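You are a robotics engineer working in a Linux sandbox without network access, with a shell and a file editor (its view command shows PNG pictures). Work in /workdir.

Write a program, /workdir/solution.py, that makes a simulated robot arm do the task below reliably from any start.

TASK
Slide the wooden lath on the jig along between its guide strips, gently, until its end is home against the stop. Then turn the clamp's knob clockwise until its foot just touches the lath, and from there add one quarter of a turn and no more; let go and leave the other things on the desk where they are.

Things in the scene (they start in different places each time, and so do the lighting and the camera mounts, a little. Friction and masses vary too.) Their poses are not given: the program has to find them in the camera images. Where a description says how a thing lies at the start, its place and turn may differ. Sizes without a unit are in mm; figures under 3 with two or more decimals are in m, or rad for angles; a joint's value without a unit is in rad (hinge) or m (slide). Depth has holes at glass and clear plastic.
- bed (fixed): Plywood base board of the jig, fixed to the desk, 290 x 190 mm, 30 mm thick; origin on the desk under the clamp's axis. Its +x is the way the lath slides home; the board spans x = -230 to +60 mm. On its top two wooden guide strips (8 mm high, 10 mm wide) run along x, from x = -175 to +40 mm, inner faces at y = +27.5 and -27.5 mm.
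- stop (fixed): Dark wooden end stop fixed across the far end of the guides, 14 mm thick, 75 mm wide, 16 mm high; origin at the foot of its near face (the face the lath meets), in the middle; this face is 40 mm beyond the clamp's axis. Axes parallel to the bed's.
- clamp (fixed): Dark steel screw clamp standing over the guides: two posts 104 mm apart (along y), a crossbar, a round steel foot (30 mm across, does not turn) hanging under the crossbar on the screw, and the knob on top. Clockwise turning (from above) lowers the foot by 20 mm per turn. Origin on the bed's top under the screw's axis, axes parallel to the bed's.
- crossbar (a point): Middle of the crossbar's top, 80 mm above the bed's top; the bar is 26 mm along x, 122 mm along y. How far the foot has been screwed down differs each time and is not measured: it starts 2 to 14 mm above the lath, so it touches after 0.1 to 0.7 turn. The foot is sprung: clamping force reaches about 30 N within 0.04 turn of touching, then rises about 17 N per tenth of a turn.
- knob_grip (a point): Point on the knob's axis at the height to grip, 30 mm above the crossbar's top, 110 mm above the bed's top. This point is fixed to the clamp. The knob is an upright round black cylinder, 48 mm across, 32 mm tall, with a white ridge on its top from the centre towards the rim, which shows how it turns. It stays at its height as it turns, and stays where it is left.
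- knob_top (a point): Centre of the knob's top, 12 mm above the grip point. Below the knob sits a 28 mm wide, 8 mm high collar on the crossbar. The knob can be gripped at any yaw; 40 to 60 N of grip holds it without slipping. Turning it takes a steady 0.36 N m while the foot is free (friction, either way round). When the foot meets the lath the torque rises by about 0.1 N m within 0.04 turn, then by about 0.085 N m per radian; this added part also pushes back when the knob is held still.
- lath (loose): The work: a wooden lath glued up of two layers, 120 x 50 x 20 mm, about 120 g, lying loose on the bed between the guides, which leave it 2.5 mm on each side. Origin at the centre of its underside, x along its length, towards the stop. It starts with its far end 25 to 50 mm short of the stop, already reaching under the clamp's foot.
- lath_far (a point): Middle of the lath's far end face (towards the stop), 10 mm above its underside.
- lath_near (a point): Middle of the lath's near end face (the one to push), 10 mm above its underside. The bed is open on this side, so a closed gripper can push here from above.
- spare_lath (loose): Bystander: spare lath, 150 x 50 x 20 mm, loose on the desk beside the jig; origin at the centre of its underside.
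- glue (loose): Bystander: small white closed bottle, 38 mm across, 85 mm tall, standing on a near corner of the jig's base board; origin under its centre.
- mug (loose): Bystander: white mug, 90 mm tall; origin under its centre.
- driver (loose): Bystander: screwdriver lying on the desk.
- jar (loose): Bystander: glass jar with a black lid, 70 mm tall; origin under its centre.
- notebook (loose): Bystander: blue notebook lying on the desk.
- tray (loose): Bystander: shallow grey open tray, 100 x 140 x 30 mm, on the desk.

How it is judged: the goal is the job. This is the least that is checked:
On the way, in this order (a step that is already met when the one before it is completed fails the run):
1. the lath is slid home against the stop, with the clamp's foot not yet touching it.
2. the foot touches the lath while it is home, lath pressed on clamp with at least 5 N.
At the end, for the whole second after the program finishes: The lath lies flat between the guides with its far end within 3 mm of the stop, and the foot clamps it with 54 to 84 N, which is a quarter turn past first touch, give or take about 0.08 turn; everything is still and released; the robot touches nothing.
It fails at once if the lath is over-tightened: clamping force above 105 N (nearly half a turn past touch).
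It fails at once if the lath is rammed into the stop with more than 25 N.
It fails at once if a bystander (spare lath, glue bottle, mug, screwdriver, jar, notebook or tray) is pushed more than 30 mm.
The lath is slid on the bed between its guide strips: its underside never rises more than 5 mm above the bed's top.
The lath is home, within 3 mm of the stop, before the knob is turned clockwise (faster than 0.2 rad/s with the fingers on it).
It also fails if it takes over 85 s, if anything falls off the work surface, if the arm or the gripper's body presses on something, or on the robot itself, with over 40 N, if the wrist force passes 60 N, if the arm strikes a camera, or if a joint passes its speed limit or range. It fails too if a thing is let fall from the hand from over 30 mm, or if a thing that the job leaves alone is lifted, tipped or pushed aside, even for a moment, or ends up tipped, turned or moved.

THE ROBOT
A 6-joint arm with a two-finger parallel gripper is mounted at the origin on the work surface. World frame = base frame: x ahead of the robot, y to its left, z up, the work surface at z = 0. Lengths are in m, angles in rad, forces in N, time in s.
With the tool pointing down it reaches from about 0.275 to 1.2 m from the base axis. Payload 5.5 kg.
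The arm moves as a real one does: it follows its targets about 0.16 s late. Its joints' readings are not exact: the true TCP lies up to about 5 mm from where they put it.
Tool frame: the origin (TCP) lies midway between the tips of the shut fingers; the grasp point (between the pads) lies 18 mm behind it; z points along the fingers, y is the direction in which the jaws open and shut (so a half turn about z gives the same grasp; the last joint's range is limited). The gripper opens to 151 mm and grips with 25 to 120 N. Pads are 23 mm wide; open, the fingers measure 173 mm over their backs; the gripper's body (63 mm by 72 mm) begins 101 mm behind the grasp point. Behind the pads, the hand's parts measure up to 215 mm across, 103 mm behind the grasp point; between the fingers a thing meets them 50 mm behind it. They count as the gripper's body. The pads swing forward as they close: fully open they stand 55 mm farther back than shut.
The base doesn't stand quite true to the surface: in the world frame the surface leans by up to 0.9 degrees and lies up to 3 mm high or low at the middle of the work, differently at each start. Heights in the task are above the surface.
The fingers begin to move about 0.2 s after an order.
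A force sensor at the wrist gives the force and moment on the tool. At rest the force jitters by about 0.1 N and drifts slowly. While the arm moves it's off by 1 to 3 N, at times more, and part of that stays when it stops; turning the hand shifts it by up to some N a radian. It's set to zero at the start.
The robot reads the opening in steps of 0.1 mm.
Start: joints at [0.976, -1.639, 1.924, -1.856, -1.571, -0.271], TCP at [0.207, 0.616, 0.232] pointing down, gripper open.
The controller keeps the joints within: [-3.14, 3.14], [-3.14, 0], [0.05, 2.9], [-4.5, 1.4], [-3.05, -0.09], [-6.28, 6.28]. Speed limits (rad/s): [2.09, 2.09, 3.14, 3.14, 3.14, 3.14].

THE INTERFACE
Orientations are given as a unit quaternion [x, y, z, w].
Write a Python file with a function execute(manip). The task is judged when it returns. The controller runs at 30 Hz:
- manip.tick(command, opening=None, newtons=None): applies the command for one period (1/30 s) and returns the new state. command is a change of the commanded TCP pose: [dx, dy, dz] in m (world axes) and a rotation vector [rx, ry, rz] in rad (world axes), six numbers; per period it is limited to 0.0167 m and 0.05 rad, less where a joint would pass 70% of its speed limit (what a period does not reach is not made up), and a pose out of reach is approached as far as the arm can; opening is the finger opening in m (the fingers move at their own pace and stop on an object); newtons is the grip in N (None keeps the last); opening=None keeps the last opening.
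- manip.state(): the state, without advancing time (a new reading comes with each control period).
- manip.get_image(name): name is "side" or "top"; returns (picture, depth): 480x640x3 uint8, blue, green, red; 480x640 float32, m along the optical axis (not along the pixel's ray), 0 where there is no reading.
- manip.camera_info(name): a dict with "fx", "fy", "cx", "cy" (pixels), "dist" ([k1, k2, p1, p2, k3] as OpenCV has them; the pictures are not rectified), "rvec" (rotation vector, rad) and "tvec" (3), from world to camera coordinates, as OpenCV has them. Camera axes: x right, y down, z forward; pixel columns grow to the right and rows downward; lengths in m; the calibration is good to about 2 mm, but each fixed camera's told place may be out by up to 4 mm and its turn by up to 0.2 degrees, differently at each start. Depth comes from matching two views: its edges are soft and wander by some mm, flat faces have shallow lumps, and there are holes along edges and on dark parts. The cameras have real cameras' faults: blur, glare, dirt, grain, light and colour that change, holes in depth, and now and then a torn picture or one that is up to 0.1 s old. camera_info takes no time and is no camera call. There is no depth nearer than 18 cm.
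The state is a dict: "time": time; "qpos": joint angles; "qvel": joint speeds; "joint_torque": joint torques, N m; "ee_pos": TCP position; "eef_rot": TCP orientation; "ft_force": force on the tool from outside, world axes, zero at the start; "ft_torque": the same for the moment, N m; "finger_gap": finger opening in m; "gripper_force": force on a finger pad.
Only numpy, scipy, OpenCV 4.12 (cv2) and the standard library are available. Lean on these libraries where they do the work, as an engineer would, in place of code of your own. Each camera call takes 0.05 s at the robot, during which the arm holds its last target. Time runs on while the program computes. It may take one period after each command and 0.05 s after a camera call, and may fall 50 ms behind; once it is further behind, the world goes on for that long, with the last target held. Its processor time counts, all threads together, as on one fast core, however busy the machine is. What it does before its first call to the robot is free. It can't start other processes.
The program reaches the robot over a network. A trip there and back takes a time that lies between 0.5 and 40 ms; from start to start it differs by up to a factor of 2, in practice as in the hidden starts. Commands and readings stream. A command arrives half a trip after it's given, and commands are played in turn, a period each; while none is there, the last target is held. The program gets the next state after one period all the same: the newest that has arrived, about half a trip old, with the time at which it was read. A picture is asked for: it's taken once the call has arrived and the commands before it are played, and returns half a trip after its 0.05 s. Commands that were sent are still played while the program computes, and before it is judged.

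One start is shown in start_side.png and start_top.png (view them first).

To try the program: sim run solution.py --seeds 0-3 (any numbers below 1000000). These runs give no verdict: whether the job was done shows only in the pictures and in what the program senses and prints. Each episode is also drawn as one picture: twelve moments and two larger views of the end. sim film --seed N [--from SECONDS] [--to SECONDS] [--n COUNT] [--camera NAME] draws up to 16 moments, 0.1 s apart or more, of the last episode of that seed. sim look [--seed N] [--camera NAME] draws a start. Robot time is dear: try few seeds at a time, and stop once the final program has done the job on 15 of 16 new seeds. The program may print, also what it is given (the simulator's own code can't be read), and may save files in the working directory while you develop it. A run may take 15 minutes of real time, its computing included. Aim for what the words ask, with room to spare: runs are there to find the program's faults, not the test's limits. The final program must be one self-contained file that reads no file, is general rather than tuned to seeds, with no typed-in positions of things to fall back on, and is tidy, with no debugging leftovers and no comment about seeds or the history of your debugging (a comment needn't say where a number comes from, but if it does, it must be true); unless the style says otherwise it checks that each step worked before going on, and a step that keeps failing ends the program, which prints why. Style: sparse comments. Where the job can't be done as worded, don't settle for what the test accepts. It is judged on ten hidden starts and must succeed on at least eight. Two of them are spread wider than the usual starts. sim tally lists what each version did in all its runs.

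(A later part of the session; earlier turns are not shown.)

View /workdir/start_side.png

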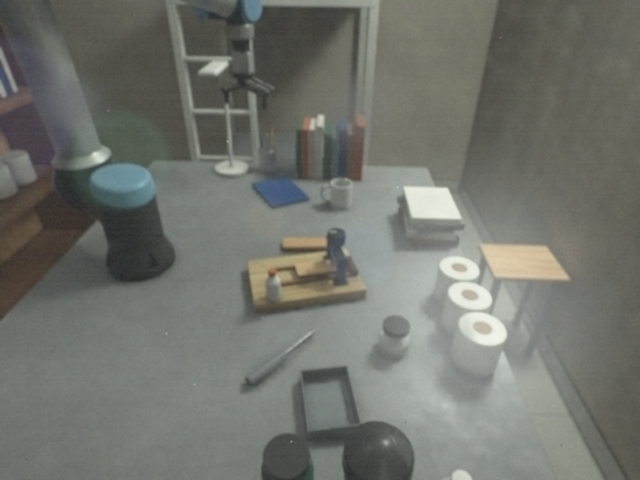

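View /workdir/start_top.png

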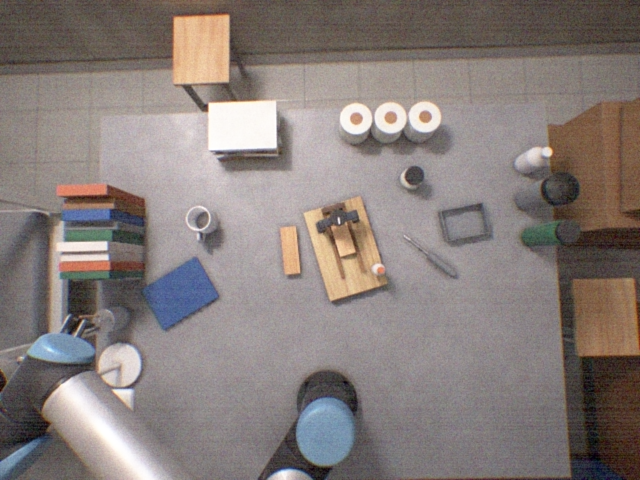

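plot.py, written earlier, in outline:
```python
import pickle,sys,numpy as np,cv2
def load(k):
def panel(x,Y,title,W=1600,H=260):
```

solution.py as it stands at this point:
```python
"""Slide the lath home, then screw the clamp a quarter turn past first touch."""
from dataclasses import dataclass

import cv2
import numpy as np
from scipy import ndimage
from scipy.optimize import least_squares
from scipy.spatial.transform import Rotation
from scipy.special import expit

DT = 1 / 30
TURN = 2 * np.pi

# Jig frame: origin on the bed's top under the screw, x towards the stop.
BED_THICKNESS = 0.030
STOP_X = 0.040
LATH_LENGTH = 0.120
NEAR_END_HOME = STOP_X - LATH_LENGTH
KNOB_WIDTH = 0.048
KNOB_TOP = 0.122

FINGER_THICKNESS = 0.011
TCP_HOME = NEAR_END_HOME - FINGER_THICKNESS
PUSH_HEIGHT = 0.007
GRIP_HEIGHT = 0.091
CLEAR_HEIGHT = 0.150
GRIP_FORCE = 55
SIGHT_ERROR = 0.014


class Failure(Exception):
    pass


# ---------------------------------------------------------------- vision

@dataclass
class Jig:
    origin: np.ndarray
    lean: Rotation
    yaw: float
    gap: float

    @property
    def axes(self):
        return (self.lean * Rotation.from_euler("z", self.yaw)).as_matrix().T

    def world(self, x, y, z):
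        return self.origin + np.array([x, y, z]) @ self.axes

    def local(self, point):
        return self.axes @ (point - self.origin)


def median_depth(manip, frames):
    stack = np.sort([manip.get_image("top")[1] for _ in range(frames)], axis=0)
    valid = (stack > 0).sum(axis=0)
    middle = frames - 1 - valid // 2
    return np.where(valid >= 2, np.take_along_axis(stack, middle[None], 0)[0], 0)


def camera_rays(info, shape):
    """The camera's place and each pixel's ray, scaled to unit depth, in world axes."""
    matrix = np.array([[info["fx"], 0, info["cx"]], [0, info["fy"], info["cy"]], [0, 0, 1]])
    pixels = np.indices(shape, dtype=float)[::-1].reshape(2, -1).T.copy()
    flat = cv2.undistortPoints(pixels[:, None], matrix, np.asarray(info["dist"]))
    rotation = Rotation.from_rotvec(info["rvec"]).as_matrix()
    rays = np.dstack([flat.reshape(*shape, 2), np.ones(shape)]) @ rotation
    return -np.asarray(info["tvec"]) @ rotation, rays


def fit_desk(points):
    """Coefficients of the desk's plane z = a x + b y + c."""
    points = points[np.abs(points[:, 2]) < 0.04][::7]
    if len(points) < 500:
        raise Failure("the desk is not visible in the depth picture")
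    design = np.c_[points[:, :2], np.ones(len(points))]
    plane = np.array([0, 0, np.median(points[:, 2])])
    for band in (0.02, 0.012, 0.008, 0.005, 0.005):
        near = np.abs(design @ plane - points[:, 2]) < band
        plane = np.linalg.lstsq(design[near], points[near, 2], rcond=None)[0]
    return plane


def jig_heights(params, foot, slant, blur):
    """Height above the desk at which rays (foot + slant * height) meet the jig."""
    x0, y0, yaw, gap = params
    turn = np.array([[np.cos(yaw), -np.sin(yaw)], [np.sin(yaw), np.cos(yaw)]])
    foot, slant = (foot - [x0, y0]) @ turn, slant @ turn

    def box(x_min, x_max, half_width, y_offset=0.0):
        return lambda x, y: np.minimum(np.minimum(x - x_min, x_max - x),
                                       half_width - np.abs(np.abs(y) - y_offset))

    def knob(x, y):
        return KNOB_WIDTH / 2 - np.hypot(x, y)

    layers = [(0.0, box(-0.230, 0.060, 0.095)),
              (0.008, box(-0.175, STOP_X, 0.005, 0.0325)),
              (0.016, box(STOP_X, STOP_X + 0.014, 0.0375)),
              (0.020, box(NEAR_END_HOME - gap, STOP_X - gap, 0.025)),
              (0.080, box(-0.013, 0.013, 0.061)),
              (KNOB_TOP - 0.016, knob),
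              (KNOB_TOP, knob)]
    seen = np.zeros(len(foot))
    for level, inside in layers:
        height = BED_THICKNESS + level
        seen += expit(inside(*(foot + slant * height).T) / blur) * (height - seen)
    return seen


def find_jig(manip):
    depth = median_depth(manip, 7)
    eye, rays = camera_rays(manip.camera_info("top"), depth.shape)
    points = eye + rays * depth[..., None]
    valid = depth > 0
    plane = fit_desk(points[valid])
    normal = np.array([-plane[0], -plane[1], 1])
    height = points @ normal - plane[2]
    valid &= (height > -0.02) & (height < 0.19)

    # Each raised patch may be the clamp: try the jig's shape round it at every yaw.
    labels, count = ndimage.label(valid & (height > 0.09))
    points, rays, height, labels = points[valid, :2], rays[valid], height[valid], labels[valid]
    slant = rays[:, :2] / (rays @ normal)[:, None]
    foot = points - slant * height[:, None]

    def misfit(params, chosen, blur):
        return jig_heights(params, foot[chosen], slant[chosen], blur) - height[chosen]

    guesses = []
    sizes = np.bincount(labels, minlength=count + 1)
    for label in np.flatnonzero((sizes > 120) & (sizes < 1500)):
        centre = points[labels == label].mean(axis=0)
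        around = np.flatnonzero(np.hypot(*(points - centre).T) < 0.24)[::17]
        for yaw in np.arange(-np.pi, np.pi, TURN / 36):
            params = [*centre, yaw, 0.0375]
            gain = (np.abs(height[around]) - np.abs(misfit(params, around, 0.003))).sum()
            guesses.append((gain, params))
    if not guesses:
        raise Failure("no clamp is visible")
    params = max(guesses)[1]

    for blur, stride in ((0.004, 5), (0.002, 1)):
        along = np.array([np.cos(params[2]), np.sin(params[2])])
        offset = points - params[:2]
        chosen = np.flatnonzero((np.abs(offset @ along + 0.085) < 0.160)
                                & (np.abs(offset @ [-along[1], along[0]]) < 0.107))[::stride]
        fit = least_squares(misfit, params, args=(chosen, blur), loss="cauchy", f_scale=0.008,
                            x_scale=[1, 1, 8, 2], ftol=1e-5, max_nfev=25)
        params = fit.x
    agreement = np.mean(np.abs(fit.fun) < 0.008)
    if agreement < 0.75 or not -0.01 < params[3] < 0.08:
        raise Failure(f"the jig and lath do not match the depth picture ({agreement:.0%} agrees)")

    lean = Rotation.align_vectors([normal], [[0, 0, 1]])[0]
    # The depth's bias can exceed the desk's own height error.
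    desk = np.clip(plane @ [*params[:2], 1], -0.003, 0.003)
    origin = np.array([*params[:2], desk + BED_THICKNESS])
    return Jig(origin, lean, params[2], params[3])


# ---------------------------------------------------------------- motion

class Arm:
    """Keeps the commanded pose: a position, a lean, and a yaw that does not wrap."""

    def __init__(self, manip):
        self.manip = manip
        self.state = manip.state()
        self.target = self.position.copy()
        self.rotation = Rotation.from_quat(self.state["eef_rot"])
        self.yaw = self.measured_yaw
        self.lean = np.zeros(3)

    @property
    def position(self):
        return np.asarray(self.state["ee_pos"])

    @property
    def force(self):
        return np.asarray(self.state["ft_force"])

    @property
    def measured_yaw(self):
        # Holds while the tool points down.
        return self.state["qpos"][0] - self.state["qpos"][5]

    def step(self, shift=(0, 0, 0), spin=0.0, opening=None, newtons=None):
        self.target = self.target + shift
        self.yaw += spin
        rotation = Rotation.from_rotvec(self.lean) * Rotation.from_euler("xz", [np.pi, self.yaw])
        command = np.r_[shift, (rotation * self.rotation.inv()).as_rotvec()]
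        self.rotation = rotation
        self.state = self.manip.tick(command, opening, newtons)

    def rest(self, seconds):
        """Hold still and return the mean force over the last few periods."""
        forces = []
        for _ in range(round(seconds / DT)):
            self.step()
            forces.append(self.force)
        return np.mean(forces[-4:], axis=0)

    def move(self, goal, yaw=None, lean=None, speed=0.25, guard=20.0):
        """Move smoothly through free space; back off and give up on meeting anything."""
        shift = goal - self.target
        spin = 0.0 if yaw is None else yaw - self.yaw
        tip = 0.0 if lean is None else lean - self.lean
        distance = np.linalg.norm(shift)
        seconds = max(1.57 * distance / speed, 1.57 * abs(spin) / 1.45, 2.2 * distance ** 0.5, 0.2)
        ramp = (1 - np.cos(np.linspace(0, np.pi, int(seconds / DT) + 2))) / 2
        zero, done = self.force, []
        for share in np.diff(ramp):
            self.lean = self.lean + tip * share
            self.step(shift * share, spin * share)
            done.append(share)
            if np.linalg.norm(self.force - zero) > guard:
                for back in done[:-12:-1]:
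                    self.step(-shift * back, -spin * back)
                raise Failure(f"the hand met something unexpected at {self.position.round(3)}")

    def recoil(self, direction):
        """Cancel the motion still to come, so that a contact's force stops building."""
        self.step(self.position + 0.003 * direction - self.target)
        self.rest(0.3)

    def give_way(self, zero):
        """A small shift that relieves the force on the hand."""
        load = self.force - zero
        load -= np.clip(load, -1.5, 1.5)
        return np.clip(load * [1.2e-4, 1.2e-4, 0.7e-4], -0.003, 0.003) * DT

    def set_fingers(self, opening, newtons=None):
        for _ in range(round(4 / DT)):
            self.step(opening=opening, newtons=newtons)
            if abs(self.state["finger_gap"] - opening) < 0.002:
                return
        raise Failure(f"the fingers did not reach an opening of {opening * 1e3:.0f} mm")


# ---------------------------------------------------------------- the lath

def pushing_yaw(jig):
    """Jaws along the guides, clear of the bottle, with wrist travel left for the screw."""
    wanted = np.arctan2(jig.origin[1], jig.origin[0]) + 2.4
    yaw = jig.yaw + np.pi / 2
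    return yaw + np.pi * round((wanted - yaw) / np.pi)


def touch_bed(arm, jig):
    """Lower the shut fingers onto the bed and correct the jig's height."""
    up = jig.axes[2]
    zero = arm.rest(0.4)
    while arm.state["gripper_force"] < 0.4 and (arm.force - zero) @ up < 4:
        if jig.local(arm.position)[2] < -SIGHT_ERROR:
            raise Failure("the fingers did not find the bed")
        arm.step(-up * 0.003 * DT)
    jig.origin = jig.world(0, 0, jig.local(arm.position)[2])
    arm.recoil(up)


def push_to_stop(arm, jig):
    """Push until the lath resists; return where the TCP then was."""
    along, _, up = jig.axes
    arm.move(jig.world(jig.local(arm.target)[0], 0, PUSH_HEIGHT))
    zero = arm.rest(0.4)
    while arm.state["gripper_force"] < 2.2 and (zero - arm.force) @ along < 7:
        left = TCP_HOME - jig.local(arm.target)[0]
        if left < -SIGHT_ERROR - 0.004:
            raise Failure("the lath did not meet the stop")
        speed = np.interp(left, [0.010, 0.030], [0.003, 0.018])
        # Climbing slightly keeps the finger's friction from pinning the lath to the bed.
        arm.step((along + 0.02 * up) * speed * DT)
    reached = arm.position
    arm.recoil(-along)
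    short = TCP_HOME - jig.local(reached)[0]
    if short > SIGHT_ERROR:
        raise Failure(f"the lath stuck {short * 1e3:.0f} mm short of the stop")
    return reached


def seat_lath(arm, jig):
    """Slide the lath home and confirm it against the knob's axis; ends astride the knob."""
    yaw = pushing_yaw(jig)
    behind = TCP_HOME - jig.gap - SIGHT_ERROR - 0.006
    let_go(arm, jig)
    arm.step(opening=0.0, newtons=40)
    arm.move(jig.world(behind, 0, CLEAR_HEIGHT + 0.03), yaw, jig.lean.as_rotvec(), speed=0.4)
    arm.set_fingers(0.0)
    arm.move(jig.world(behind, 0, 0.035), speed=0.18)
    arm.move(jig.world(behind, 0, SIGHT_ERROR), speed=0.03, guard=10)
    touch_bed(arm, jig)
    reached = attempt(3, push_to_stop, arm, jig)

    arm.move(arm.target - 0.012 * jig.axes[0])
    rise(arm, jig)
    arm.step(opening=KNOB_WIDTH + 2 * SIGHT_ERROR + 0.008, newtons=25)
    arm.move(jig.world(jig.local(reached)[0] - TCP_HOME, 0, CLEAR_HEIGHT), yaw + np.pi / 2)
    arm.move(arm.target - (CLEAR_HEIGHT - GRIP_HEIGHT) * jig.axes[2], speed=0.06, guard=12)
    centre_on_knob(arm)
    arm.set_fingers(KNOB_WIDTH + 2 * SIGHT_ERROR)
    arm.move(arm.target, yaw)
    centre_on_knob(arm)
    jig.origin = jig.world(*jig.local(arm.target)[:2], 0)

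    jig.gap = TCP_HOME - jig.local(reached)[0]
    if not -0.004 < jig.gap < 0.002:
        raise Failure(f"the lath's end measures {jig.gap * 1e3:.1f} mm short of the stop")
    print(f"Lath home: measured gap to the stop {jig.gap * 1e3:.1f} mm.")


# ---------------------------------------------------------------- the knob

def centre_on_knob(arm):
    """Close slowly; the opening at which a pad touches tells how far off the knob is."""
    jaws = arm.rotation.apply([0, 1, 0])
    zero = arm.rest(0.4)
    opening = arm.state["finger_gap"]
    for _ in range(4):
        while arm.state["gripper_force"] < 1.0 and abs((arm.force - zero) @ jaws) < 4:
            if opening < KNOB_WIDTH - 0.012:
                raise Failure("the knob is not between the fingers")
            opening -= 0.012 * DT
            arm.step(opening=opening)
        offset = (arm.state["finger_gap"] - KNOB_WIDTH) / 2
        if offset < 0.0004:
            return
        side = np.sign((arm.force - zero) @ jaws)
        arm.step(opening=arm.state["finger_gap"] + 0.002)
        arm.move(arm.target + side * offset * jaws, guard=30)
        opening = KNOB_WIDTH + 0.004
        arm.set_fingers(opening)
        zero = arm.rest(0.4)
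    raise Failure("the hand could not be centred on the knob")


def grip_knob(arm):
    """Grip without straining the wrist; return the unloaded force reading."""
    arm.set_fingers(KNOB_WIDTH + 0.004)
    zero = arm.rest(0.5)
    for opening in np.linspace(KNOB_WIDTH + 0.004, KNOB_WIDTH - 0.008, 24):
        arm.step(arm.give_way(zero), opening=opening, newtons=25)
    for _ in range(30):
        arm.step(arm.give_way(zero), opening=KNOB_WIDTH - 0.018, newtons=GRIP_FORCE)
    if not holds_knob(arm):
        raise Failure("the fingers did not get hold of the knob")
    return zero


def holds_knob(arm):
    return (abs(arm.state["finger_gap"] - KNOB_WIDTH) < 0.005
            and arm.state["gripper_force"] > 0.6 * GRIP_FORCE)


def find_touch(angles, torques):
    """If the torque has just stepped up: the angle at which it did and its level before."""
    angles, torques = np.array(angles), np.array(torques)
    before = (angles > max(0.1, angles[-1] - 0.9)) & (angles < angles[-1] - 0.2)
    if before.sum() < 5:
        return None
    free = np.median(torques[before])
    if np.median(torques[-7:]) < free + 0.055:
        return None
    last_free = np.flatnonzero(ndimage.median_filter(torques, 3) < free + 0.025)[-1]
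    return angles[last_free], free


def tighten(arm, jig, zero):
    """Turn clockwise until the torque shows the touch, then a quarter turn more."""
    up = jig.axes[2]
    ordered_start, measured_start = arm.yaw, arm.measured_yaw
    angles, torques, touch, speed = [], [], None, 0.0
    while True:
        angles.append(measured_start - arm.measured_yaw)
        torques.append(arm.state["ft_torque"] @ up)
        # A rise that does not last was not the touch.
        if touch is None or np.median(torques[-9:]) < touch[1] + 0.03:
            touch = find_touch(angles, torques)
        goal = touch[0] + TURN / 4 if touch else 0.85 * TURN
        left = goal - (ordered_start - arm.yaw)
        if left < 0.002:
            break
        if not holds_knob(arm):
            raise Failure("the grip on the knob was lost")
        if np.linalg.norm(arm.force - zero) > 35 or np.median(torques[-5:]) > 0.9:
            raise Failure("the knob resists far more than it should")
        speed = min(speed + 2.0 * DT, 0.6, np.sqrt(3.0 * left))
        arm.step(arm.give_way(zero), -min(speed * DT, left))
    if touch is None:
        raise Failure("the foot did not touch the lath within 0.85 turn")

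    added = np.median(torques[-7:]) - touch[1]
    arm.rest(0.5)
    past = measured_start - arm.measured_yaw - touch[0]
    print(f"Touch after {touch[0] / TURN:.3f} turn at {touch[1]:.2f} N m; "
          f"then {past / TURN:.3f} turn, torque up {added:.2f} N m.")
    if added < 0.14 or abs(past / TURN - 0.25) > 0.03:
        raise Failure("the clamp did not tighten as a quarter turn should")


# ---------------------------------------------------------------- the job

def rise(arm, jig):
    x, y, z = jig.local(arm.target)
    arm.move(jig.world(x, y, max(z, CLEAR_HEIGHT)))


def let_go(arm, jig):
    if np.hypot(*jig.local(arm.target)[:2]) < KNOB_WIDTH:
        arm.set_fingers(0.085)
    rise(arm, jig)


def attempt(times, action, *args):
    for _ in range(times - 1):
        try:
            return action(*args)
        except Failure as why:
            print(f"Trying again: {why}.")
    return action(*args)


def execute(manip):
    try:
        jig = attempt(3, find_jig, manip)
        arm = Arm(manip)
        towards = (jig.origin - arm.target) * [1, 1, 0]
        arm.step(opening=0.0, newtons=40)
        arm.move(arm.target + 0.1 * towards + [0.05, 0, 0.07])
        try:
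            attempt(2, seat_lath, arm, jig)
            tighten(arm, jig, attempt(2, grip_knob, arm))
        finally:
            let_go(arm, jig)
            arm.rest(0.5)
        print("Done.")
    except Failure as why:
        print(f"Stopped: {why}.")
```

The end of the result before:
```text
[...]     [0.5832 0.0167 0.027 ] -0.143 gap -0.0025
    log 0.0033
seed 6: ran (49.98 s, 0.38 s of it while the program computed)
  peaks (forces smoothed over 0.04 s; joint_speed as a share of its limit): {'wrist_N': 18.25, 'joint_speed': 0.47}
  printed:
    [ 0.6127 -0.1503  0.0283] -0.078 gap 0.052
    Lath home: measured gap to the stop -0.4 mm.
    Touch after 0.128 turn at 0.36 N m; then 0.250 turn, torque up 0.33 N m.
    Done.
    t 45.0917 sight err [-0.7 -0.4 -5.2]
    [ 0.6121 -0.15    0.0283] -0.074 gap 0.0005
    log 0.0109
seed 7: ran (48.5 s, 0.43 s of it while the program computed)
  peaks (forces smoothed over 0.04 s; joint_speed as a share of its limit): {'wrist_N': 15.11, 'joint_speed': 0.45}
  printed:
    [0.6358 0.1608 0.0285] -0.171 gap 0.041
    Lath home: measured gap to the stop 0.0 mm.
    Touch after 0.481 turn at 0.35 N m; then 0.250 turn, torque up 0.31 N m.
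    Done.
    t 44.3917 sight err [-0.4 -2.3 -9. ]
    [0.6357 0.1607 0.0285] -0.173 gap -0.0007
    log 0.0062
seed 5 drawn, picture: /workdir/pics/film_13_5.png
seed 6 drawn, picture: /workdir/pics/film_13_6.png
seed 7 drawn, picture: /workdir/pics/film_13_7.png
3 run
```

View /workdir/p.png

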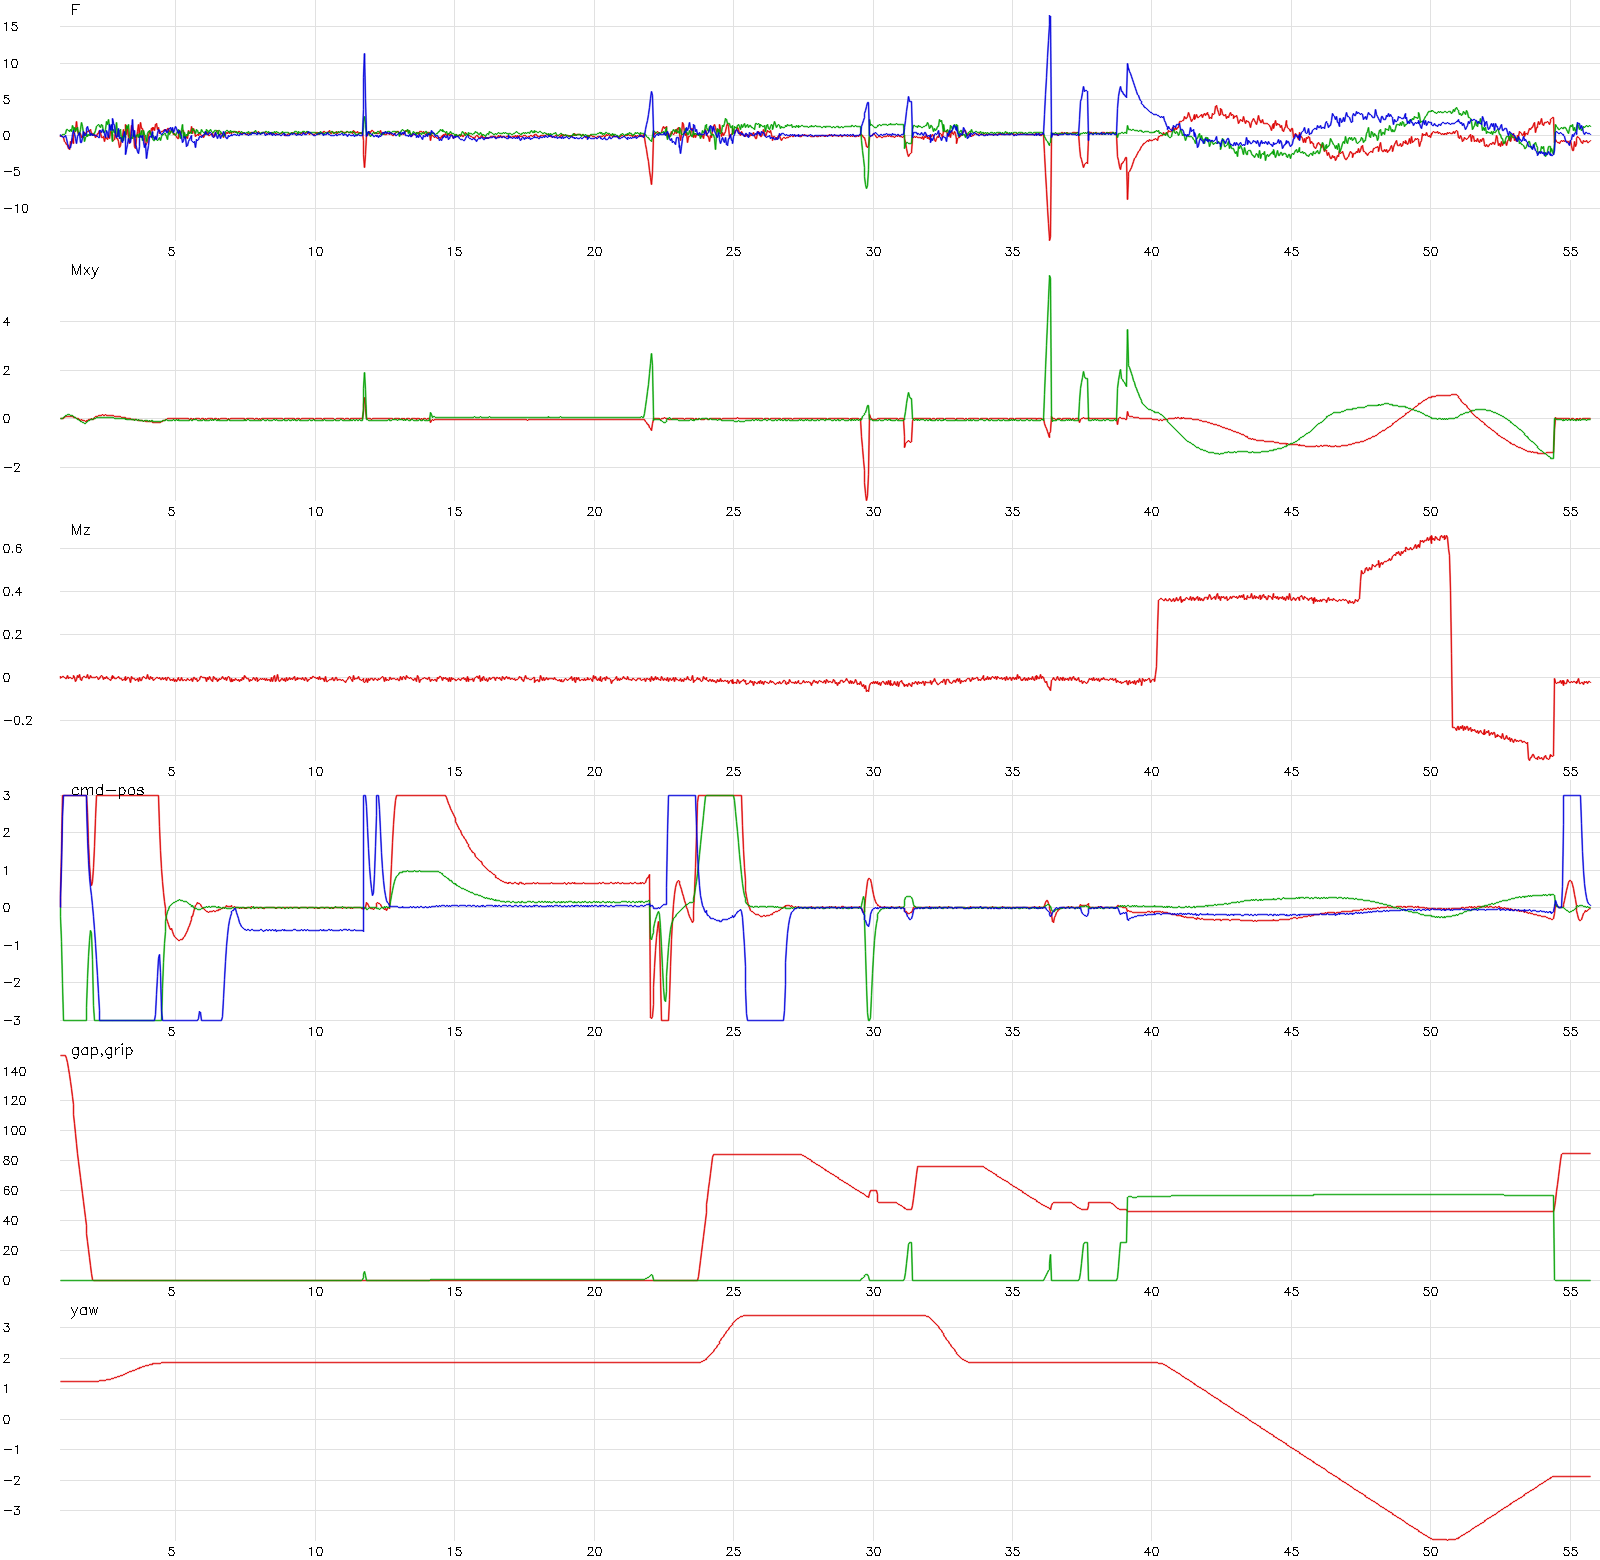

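```bash
cd /workdir; cat > ridge.py <<'E'
from plot import *
np.set_printoptions(precision=3,suppress=True,linewidth=150)
T=[]
for k,o,turn in(('0.0033',[.5833,.0168],.473),('0.0109',[.6127,-.1503],.378),('0.0062',[.6358,.1608],.731)):
    D=pickle.load(open(f'data/log_{k}.pkl','rb'));i=D['info'];K=np.array([[i['fx'],0,i['cx']],[0,i['fy'],i['cy']],[0,0,1]])
    u=cv2.projectPoints(np.array([[*o,.15]]),i['rvec'],i['tvec'],K,i['dist'])[0].ravel();R=[];A=[]
    for s in(D['imgs'][:7],D['imgs'][-7:]):
        im=np.median([x[2][0] for x in s],0).astype(np.uint8)
        R.append(cv2.resize(cv2.getRectSubPix(im,(110,120),(u[0],u[1]+35)),None,fx=4,fy=4,interpolation=2))
        g=cv2.resize(cv2.getRectSubPix(im,(21,21),tuple(u)),None,fx=10,fy=10,interpolation=2)[...,0].astype(float);y,x=np.indices(g.shape)-104.5
        g[np.hypot(x,y)>72]=0;m=g>(g.max()+np.median(g[g>0]))/2;P=np.c_[x[m],y[m]];v=np.linalg.eigh(np.cov(P.T))[1][:,1];v*=np.sign(v@P.mean(0));A.append(np.arctan2(v[1],v[0]))
    print(k,'ridge',(A[1]-A[0])/2/np.pi%1,'wrist',turn);T.append(np.vstack(R))
cv2.imwrite('v.png',np.hstack(T))
d=load('0.0062');n=np.flatnonzero(np.char.startswith(d['ph'],'touch_bed'))[-1]
print(np.c_[d['ee_pos']*1e3,d['ft_force'],d['gripper_force']][n-3:n+7])
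E
python3 ridge.py
```

View /workdir/v.png

```text
0.0033 ridge 0.46946020431558877 wrist 0.473
0.0109 ridge 0.3744725290149854 wrist 0.378
0.0062 ridge 0.7286488317312813 wrist 0.731
[[485.906 186.499  36.613  -0.28    0.06   -0.042   0.   ]
 [485.886 186.504  36.49    0.097   0.002  -0.027   0.   ]
 [485.903 186.508  36.411  -0.089  -0.223  -0.015   0.   ]
 [485.905 186.516  36.299  -0.255  -0.417   0.763   0.618]
 [485.965 186.49   36.264  -2.801  -0.623   6.172   3.167]
 [486.016 186.494  36.257  -4.179  -0.925   9.239   4.764]
 [486.026 186.501  36.335  -2.249  -0.164   3.101   1.751]
 [485.86  186.499  36.623  -0.348   0.241  -0.551   0.   ]
 [485.839 186.492  37.18    0.01    0.157  -0.135   0.   ]
 [485.88  186.496  37.75   -0.052   0.118   0.134   0.   ]]
```

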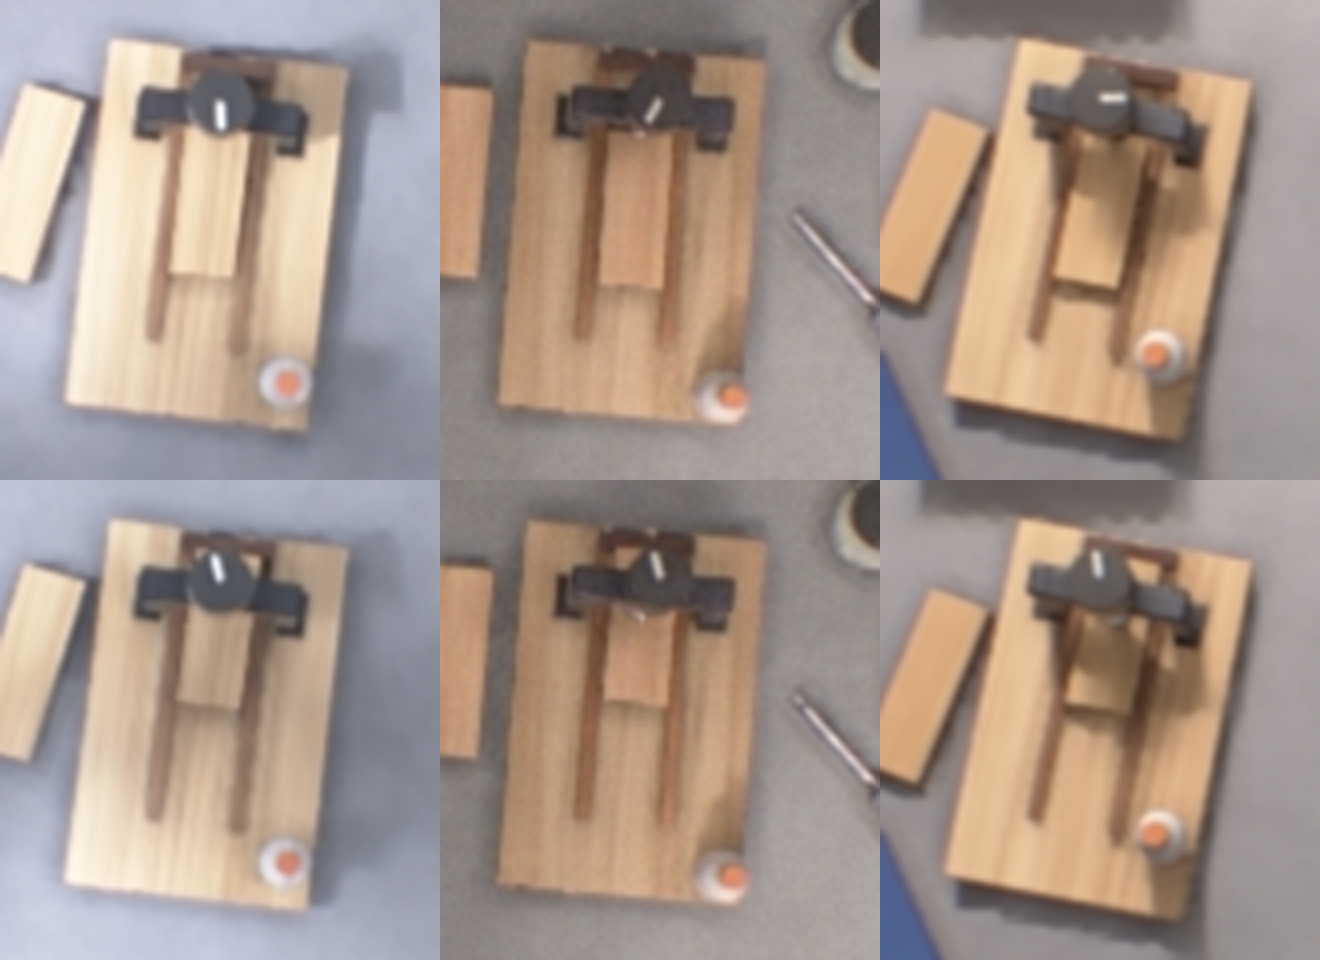

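```bash
cd /workdir; python3 - <<'E'
s=open('solution.py').read()
def r(a,b):
    global s
    assert s.count(a)==1,a
    s=s.replace(a,b)
r("-0.003, 0.003)\n    origin","-0.004, 0.006)\n    origin")
r("jig.world(behind, 0, SIGHT_ERROR), speed","jig.world(behind, 0, SIGHT_ERROR + 0.004), speed")
r("opening -= 0.012 * DT","opening -= 0.010 * DT")
r("SIGHT_ERROR = 0.014\n","SIGHT_ERROR = 0.014  # allowance for the camera's and the arm's errors together\n")
r("        towards = (jig","        # Step up and out of the parked pose before crossing the desk.\n        towards = (jig")
open('solution.py','w').write(s)
E
sim run solution.py --seeds 100-105
```

```text
seed 100: ran (51.34 s, 0.15 s of it while the program computed)
  peaks (forces smoothed over 0.04 s; joint_speed as a share of its limit): {'wrist_N': 18.15, 'joint_speed': 0.45}
  printed:
    Lath home: measured gap to the stop -0.7 mm.
    Touch after 0.656 turn at 0.36 N m; then 0.250 turn, torque up 0.30 N m.
    Done.
seed 101: ran (47.48 s, 0.12 s of it while the program computed)
  peaks (forces smoothed over 0.04 s; joint_speed as a share of its limit): {'wrist_N': 17.62, 'joint_speed': 0.44}
  printed:
    Lath home: measured gap to the stop -0.0 mm.
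    Touch after 0.395 turn at 0.37 N m; then 0.250 turn, torque up 0.34 N m.
    Done.
seed 102: ran (46.35 s, 0.16 s of it while the program computed)
  peaks (forces smoothed over 0.04 s; joint_speed as a share of its limit): {'wrist_N': 14.68, 'joint_speed': 0.44}
  printed:
    Lath home: measured gap to the stop -0.6 mm.
    Touch after 0.220 turn at 0.37 N m; then 0.250 turn, torque up 0.30 N m.
    Done.
seed 103: ran (50.61 s, 0.16 s of it while the program computed)
  peaks (forces smoothed over 0.04 s; joint_speed as a share of its limit): {'wrist_N': 16.46, 'joint_speed': 0.56}
  printed:
    Lath home: measured gap to the stop -0.0 mm.
    Touch after 0.622 turn at 0.35 N m; then 0.250 turn, torque up 0.31 N m.
    Done.
seed 104: ran (50.45 s, 0.17 s of it while the program computed)
  peaks (forces smoothed over 0.04 s; joint_speed as a share of its limit): {'wrist_N': 15.22, 'joint_speed': 0.45}
  printed:
    Lath home: measured gap to the stop -0.9 mm.
    Touch after 0.382 turn at 0.36 N m; then 0.250 turn, torque up 0.31 N m.
    Done.
seed 105: ran (49.63 s, 0.17 s of it while the program computed)
  peaks (forces smoothed over 0.04 s; joint_speed as a share of its limit): {'wrist_N': 18.35, 'joint_speed': 0.44}
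  printed:
    Lath home: measured gap to the stop -0.6 mm.
    Touch after 0.500 turn at 0.39 N m; then 0.250 turn, torque up 0.32 N m.
    Done.
seed 100 drawn, picture: /workdir/pics/film_19_100.png
seed 101 drawn, picture: /workdir/pics/film_19_101.png
seed 102 drawn, picture: /workdir/pics/film_19_102.png
seed 103 drawn, picture: /workdir/pics/film_19_103.png
seed 104 drawn, picture: /workdir/pics/film_19_104.png
seed 105 drawn, picture: /workdir/pics/film_19_105.png
6 run
```

```bash
cd /workdir; sim run solution.py --seeds 106-110 | grep -v drawn; sim run solution.py --seeds 111-115 | grep -v drawn; python3 -c "
import cv2,glob,numpy as np
I=[cv2.imread(glob.glob(f'pics/film_*_{s}.png')[0]) for s in range(100,116)]
I=[cv2.resize(i[800:1110,780:1110],None,fx=1.45,fy=1.45,interpolation=2) for i in I]
cv2.imwrite('v.png',np.vstack([np.hstack(I[k:k+4]) for k in range(0,16,4)]))"; sim tally
```

View /workdir/v.png

View /workdir/pics/film_19_103.png

```text
seed 106: ran (49.15 s, 0.16 s of it while the program computed)
  peaks (forces smoothed over 0.04 s; joint_speed as a share of its limit): {'wrist_N': 17.26, 'joint_speed': 0.44}
  printed:
    Lath home: measured gap to the stop -0.6 mm.
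    Touch after 0.178 turn at 0.36 N m; then 0.250 turn, torque up 0.31 N m.
    Done.
seed 107: ran (48.28 s, 0.15 s of it while the program computed)
  peaks (forces smoothed over 0.04 s; joint_speed as a share of its limit): {'wrist_N': 17.58, 'joint_speed': 0.44}
  printed:
    Lath home: measured gap to the stop -0.7 mm.
    Touch after 0.112 turn at 0.39 N m; then 0.250 turn, torque up 0.27 N m.
    Done.
seed 108: ran (48.81 s, 0.17 s of it while the program computed)
  peaks (forces smoothed over 0.04 s; joint_speed as a share of its limit): {'wrist_N': 19.45, 'joint_speed': 0.46}
  printed:
    Lath home: measured gap to the stop -0.7 mm.
    Touch after 0.150 turn at 0.36 N m; then 0.250 turn, torque up 0.31 N m.
    Done.
seed 109: ran (50.58 s, 0.16 s of it while the program computed)
  peaks (forces smoothed over 0.04 s; joint_speed as a share of its limit): {'wrist_N': 15.8, 'joint_speed': 0.44}
  printed:
    Lath home: measured gap to the stop -0.6 mm.
    Touch after 0.653 turn at 0.38 N m; then 0.250 turn, torque up 0.30 N m.
    Done.
seed 110: ran (55.89 s, 0.15 s of it while the program computed)
  peaks (forces smoothed over 0.04 s; joint_speed as a share of its limit): {'wrist_N': 20.33, 'joint_speed': 0.44}
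  printed:
    Lath home: measured gap to the stop -0.8 mm.
    Touch after 0.497 turn at 0.33 N m; then 0.250 turn, torque up 0.32 N m.
    Done.
5 run
seed 111: ran (54.06 s, 0.14 s of it while the program computed)
  peaks (forces smoothed over 0.04 s; joint_speed as a share of its limit): {'wrist_N': 22.07, 'joint_speed': 0.46}
  printed:
    Lath home: measured gap to the stop -0.7 mm.
    Touch after 0.631 turn at 0.37 N m; then 0.250 turn, torque up 0.30 N m.
    Done.
seed 112: ran (50.61 s, 0.14 s of it while the program computed)
  peaks (forces smoothed over 0.04 s; joint_speed as a share of its limit): {'wrist_N': 17.1, 'joint_speed': 0.46}
  printed:
    Lath home: measured gap to the stop -0.0 mm.
    Touch after 0.647 turn at 0.37 N m; then 0.250 turn, torque up 0.29 N m.
    Done.
seed 113: ran (47.48 s, 0.15 s of it while the program computed)
  peaks (forces smoothed over 0.04 s; joint_speed as a share of its limit): {'wrist_N': 18.58, 'joint_speed': 0.46}
  printed:
    Lath home: measured gap to the stop 0.0 mm.
    Touch after 0.217 turn at 0.36 N m; then 0.250 turn, torque up 0.34 N m.
    Done.
seed 114: ran (55.68 s, 0.16 s of it while the program computed)
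  peaks (forces smoothed over 0.04 s; joint_speed as a share of its limit): {'wrist_N': 18.22, 'joint_speed': 0.51}
  printed:
    Lath home: measured gap to the stop -0.6 mm.
    Touch after 0.685 turn at 0.38 N m; then 0.250 turn, torque up 0.29 N m.
    Done.
seed 115: ran (54.48 s, 0.15 s of it while the program computed)
  peaks (forces smoothed over 0.04 s; joint_speed as a share of its limit): {'wrist_N': 17.75, 'joint_speed': 0.44}
  printed:
    Lath home: measured gap to the stop -0.7 mm.
    Touch after 0.535 turn at 0.38 N m; then 0.250 turn, torque up 0.28 N m.
    Done.
5 run
version 1, cap.py: 8 runs, on seeds 0-7; peak wrist force 0 N, highest fall 0 mm, largest shift of a thing to be left alone 0 mm
version 2, dev.py: 1 runs, on seeds 0; peak wrist force 33 N, highest fall 0 mm, largest shift of a thing to be left alone 0 mm
version 3, dev.py: 1 runs, on seeds 1; peak wrist force 21 N, highest fall 0 mm, largest shift of a thing to be left alone 0 mm
version 4, dev2.py: 3 runs, on seeds 5-7; peak wrist force 18 N, highest fall 0 mm, largest shift of a thing to be left alone 0 mm
version 5, solution.py as it stands: 16 runs, on seeds 100-115; peak wrist force 22 N, highest fall 0 mm, largest shift of a thing to be left alone 0 mm
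```

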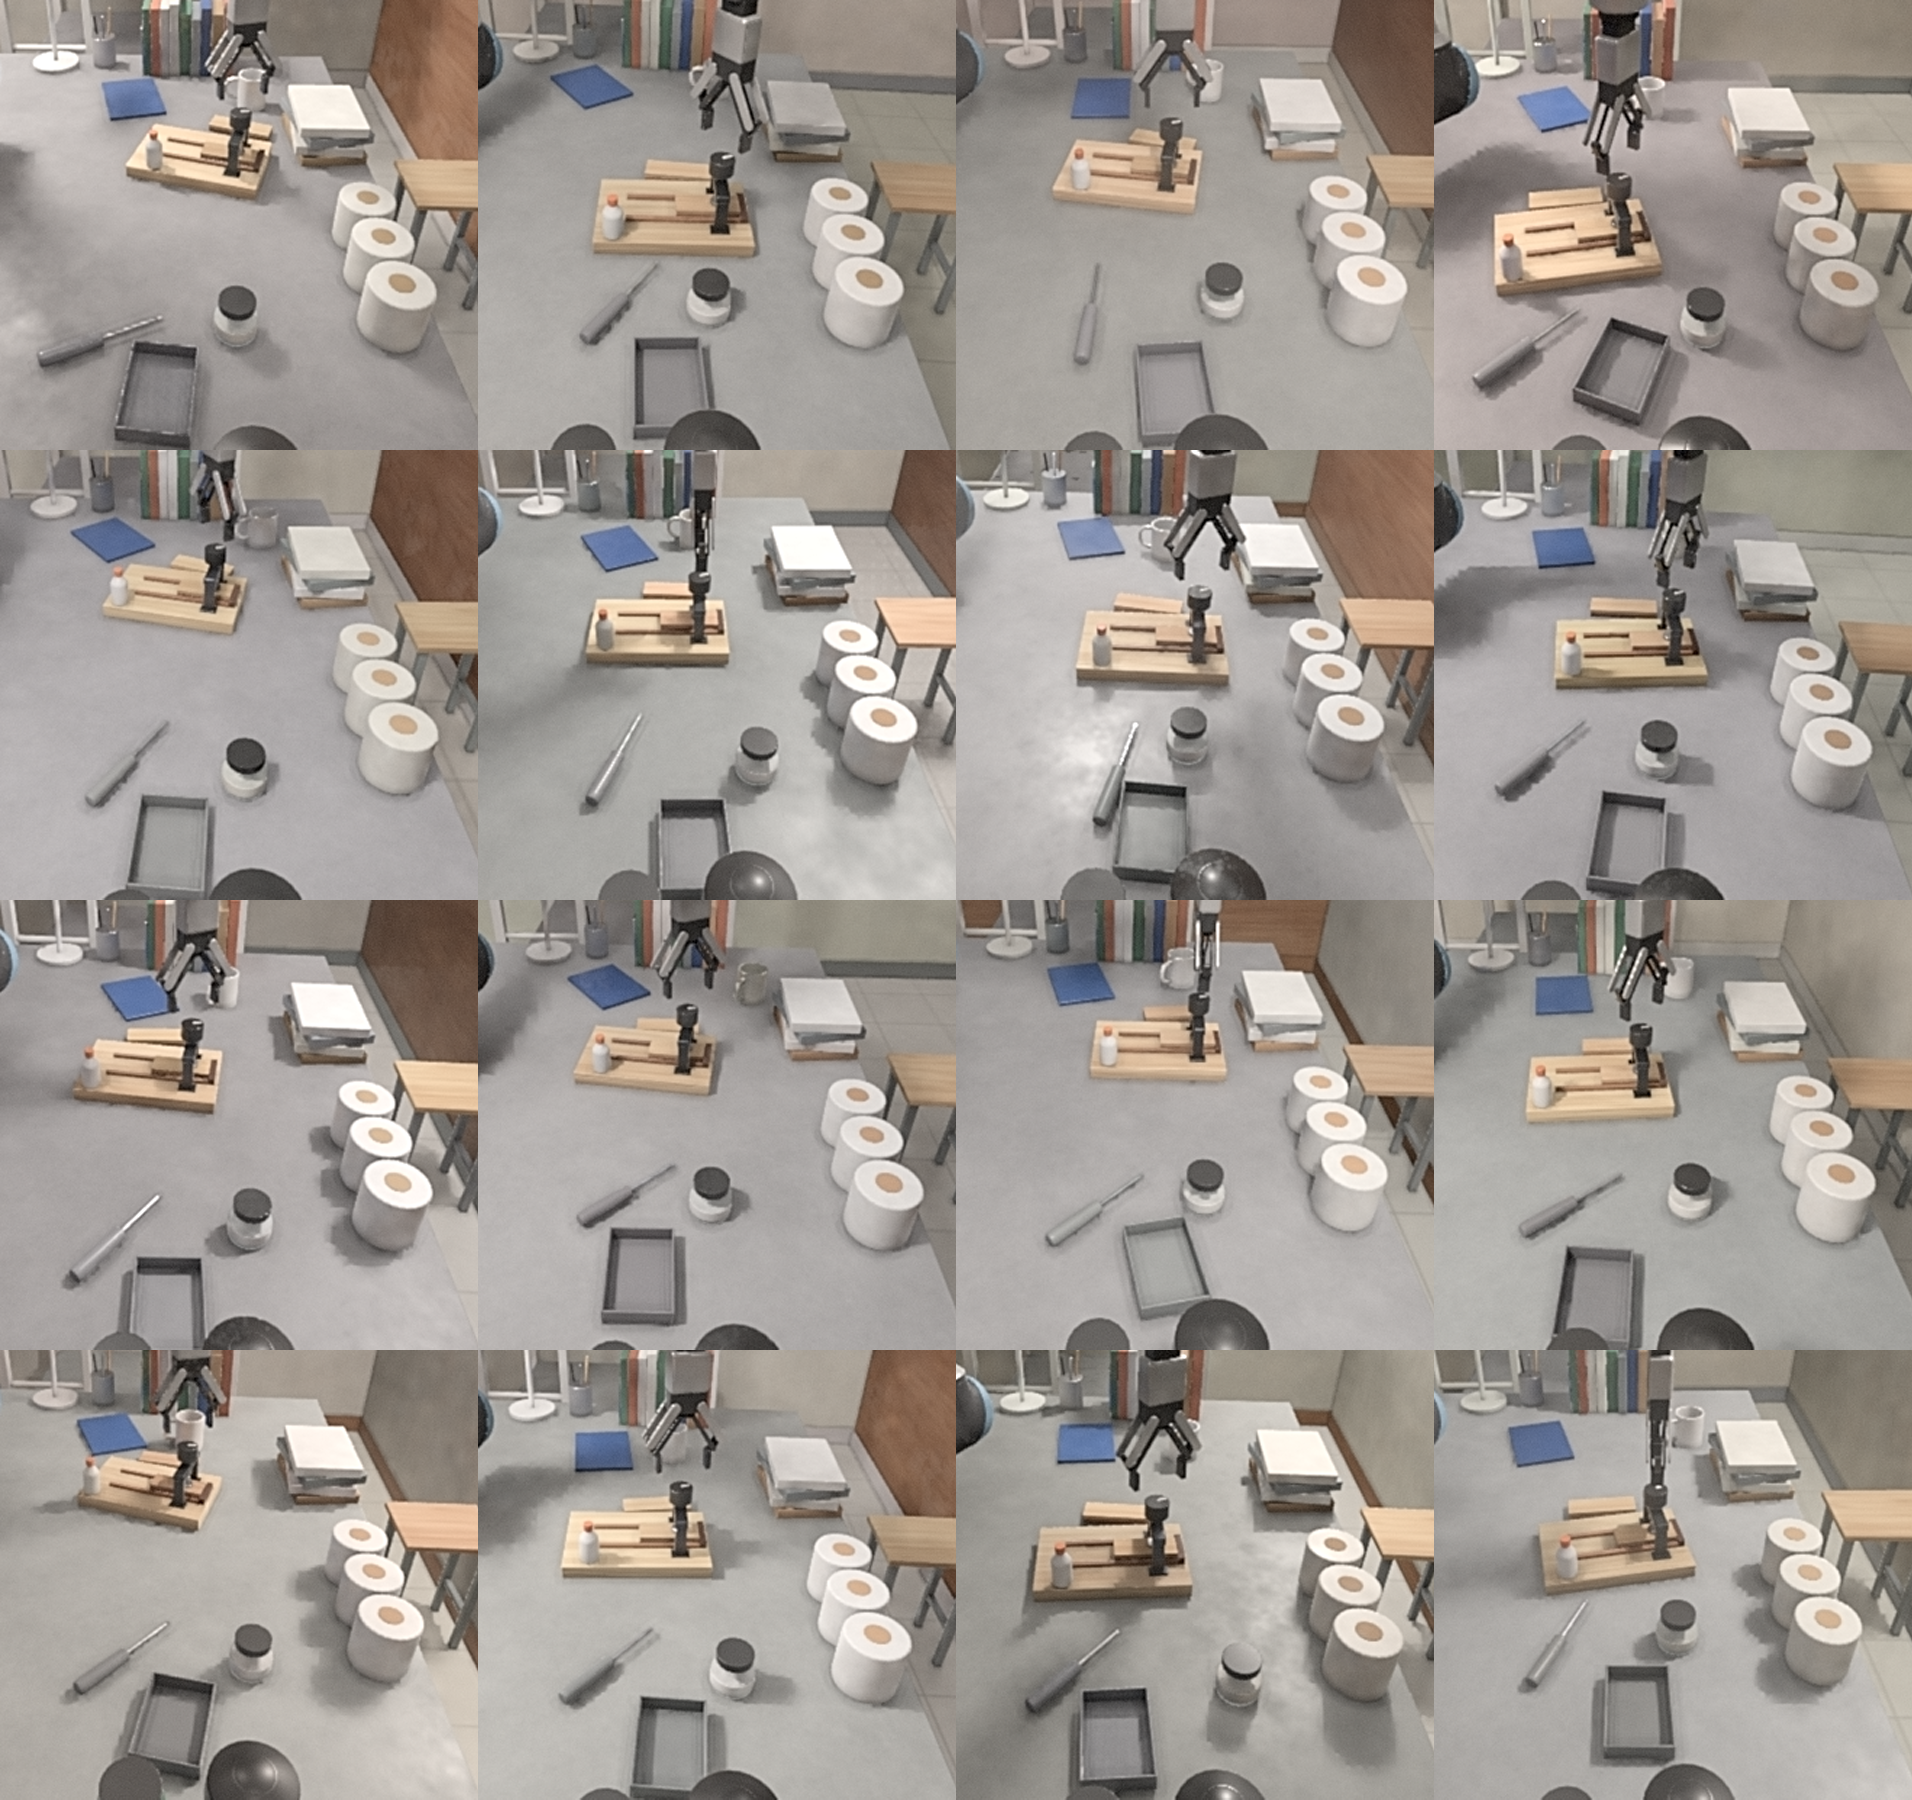

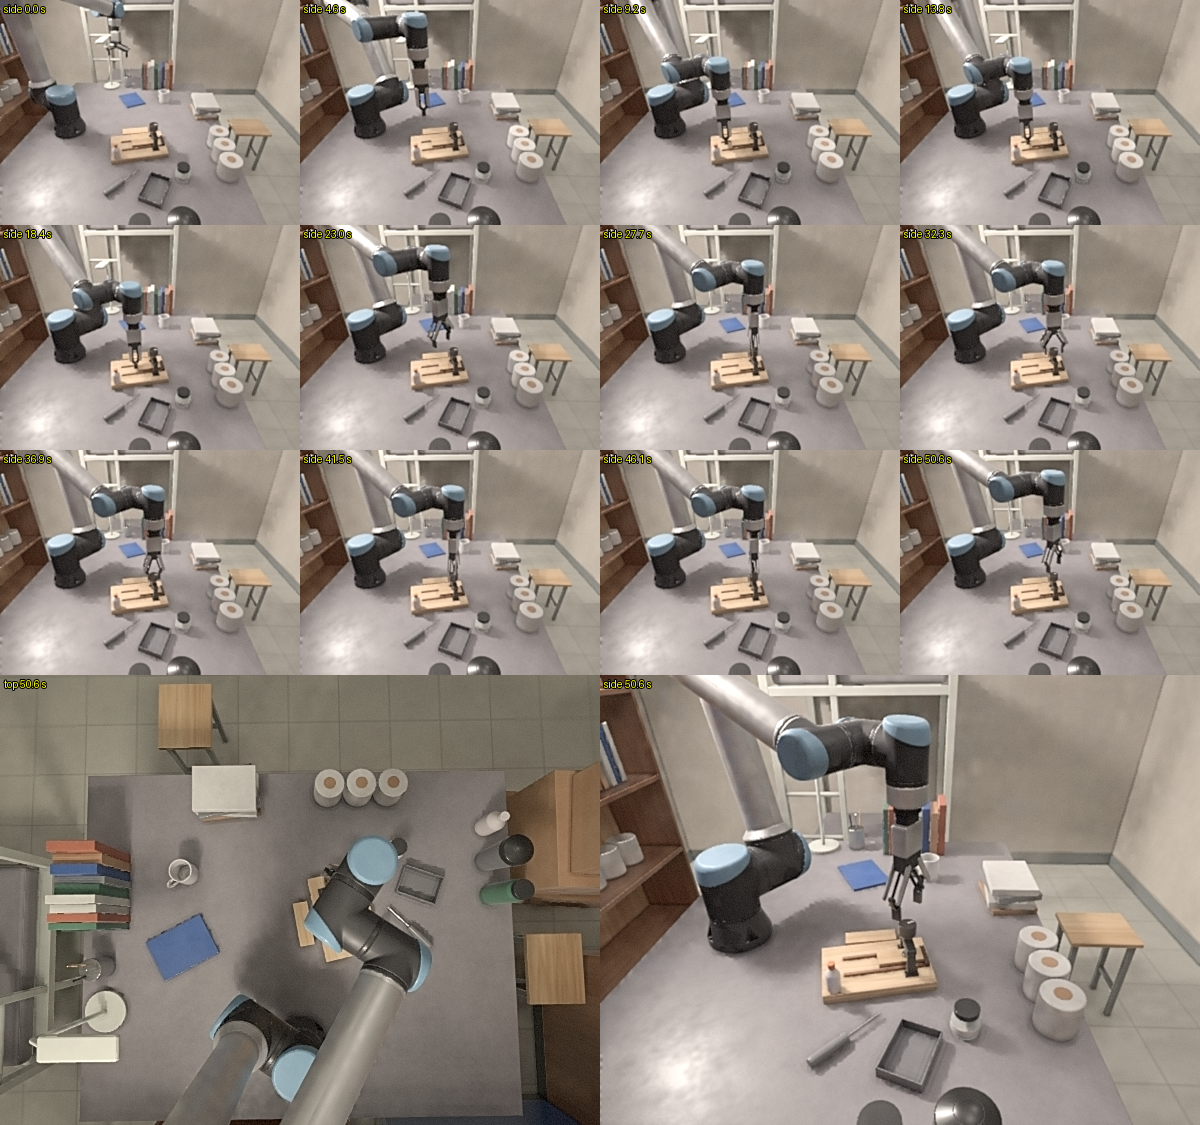

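```bash
cd /workdir; python3 -c "
import numpy as np
s=np.array([.207,.616])
for x in(.6,.55,.52,.49,.46):
  r=[]
  for y in(0,-.1,-.2,-.3):
    o=np.array([x,y]);a=s+.1*(o-s)+[.05,0];b=o-[.161,0];n=int(1.57*np.linalg.norm(b-a)/.4*30)+2
    P=a+np.outer((1-np.cos(np.linspace(0,np.pi,n)))/2,b-a);q=np.arctan2(P[:,1],P[:,0])-np.arcsin(.174/np.hypot(*P.T))
    r.append(round(float(abs(np.diff(q)).max()*30/2.09),2))
  print(x,r)
"; grep -n "open(\|pickle\|seed\|^import\|^from" solution.py; sim tally | tail -1
```

```text
0.6 [0.46, 0.49, 0.51, 0.53]
0.55 [0.49, 0.54, 0.56, 0.58]
0.52 [0.53, 0.57, 0.6, 0.62]
0.49 [0.56, 0.61, 0.65, 0.66]
0.46 [0.6, 0.67, 0.7, 0.72]
2:from dataclasses import dataclass
4:import cv2
5:import numpy as np
6:from scipy import ndimage
7:from scipy.optimize import least_squares
8:from scipy.spatial.transform import Rotation
9:from scipy.special import expit
version 5, solution.py as it stands: 16 runs, on seeds 100-115; peak wrist force 22 N, highest fall 0 mm, largest shift of a thing to be left alone 0 mm
```

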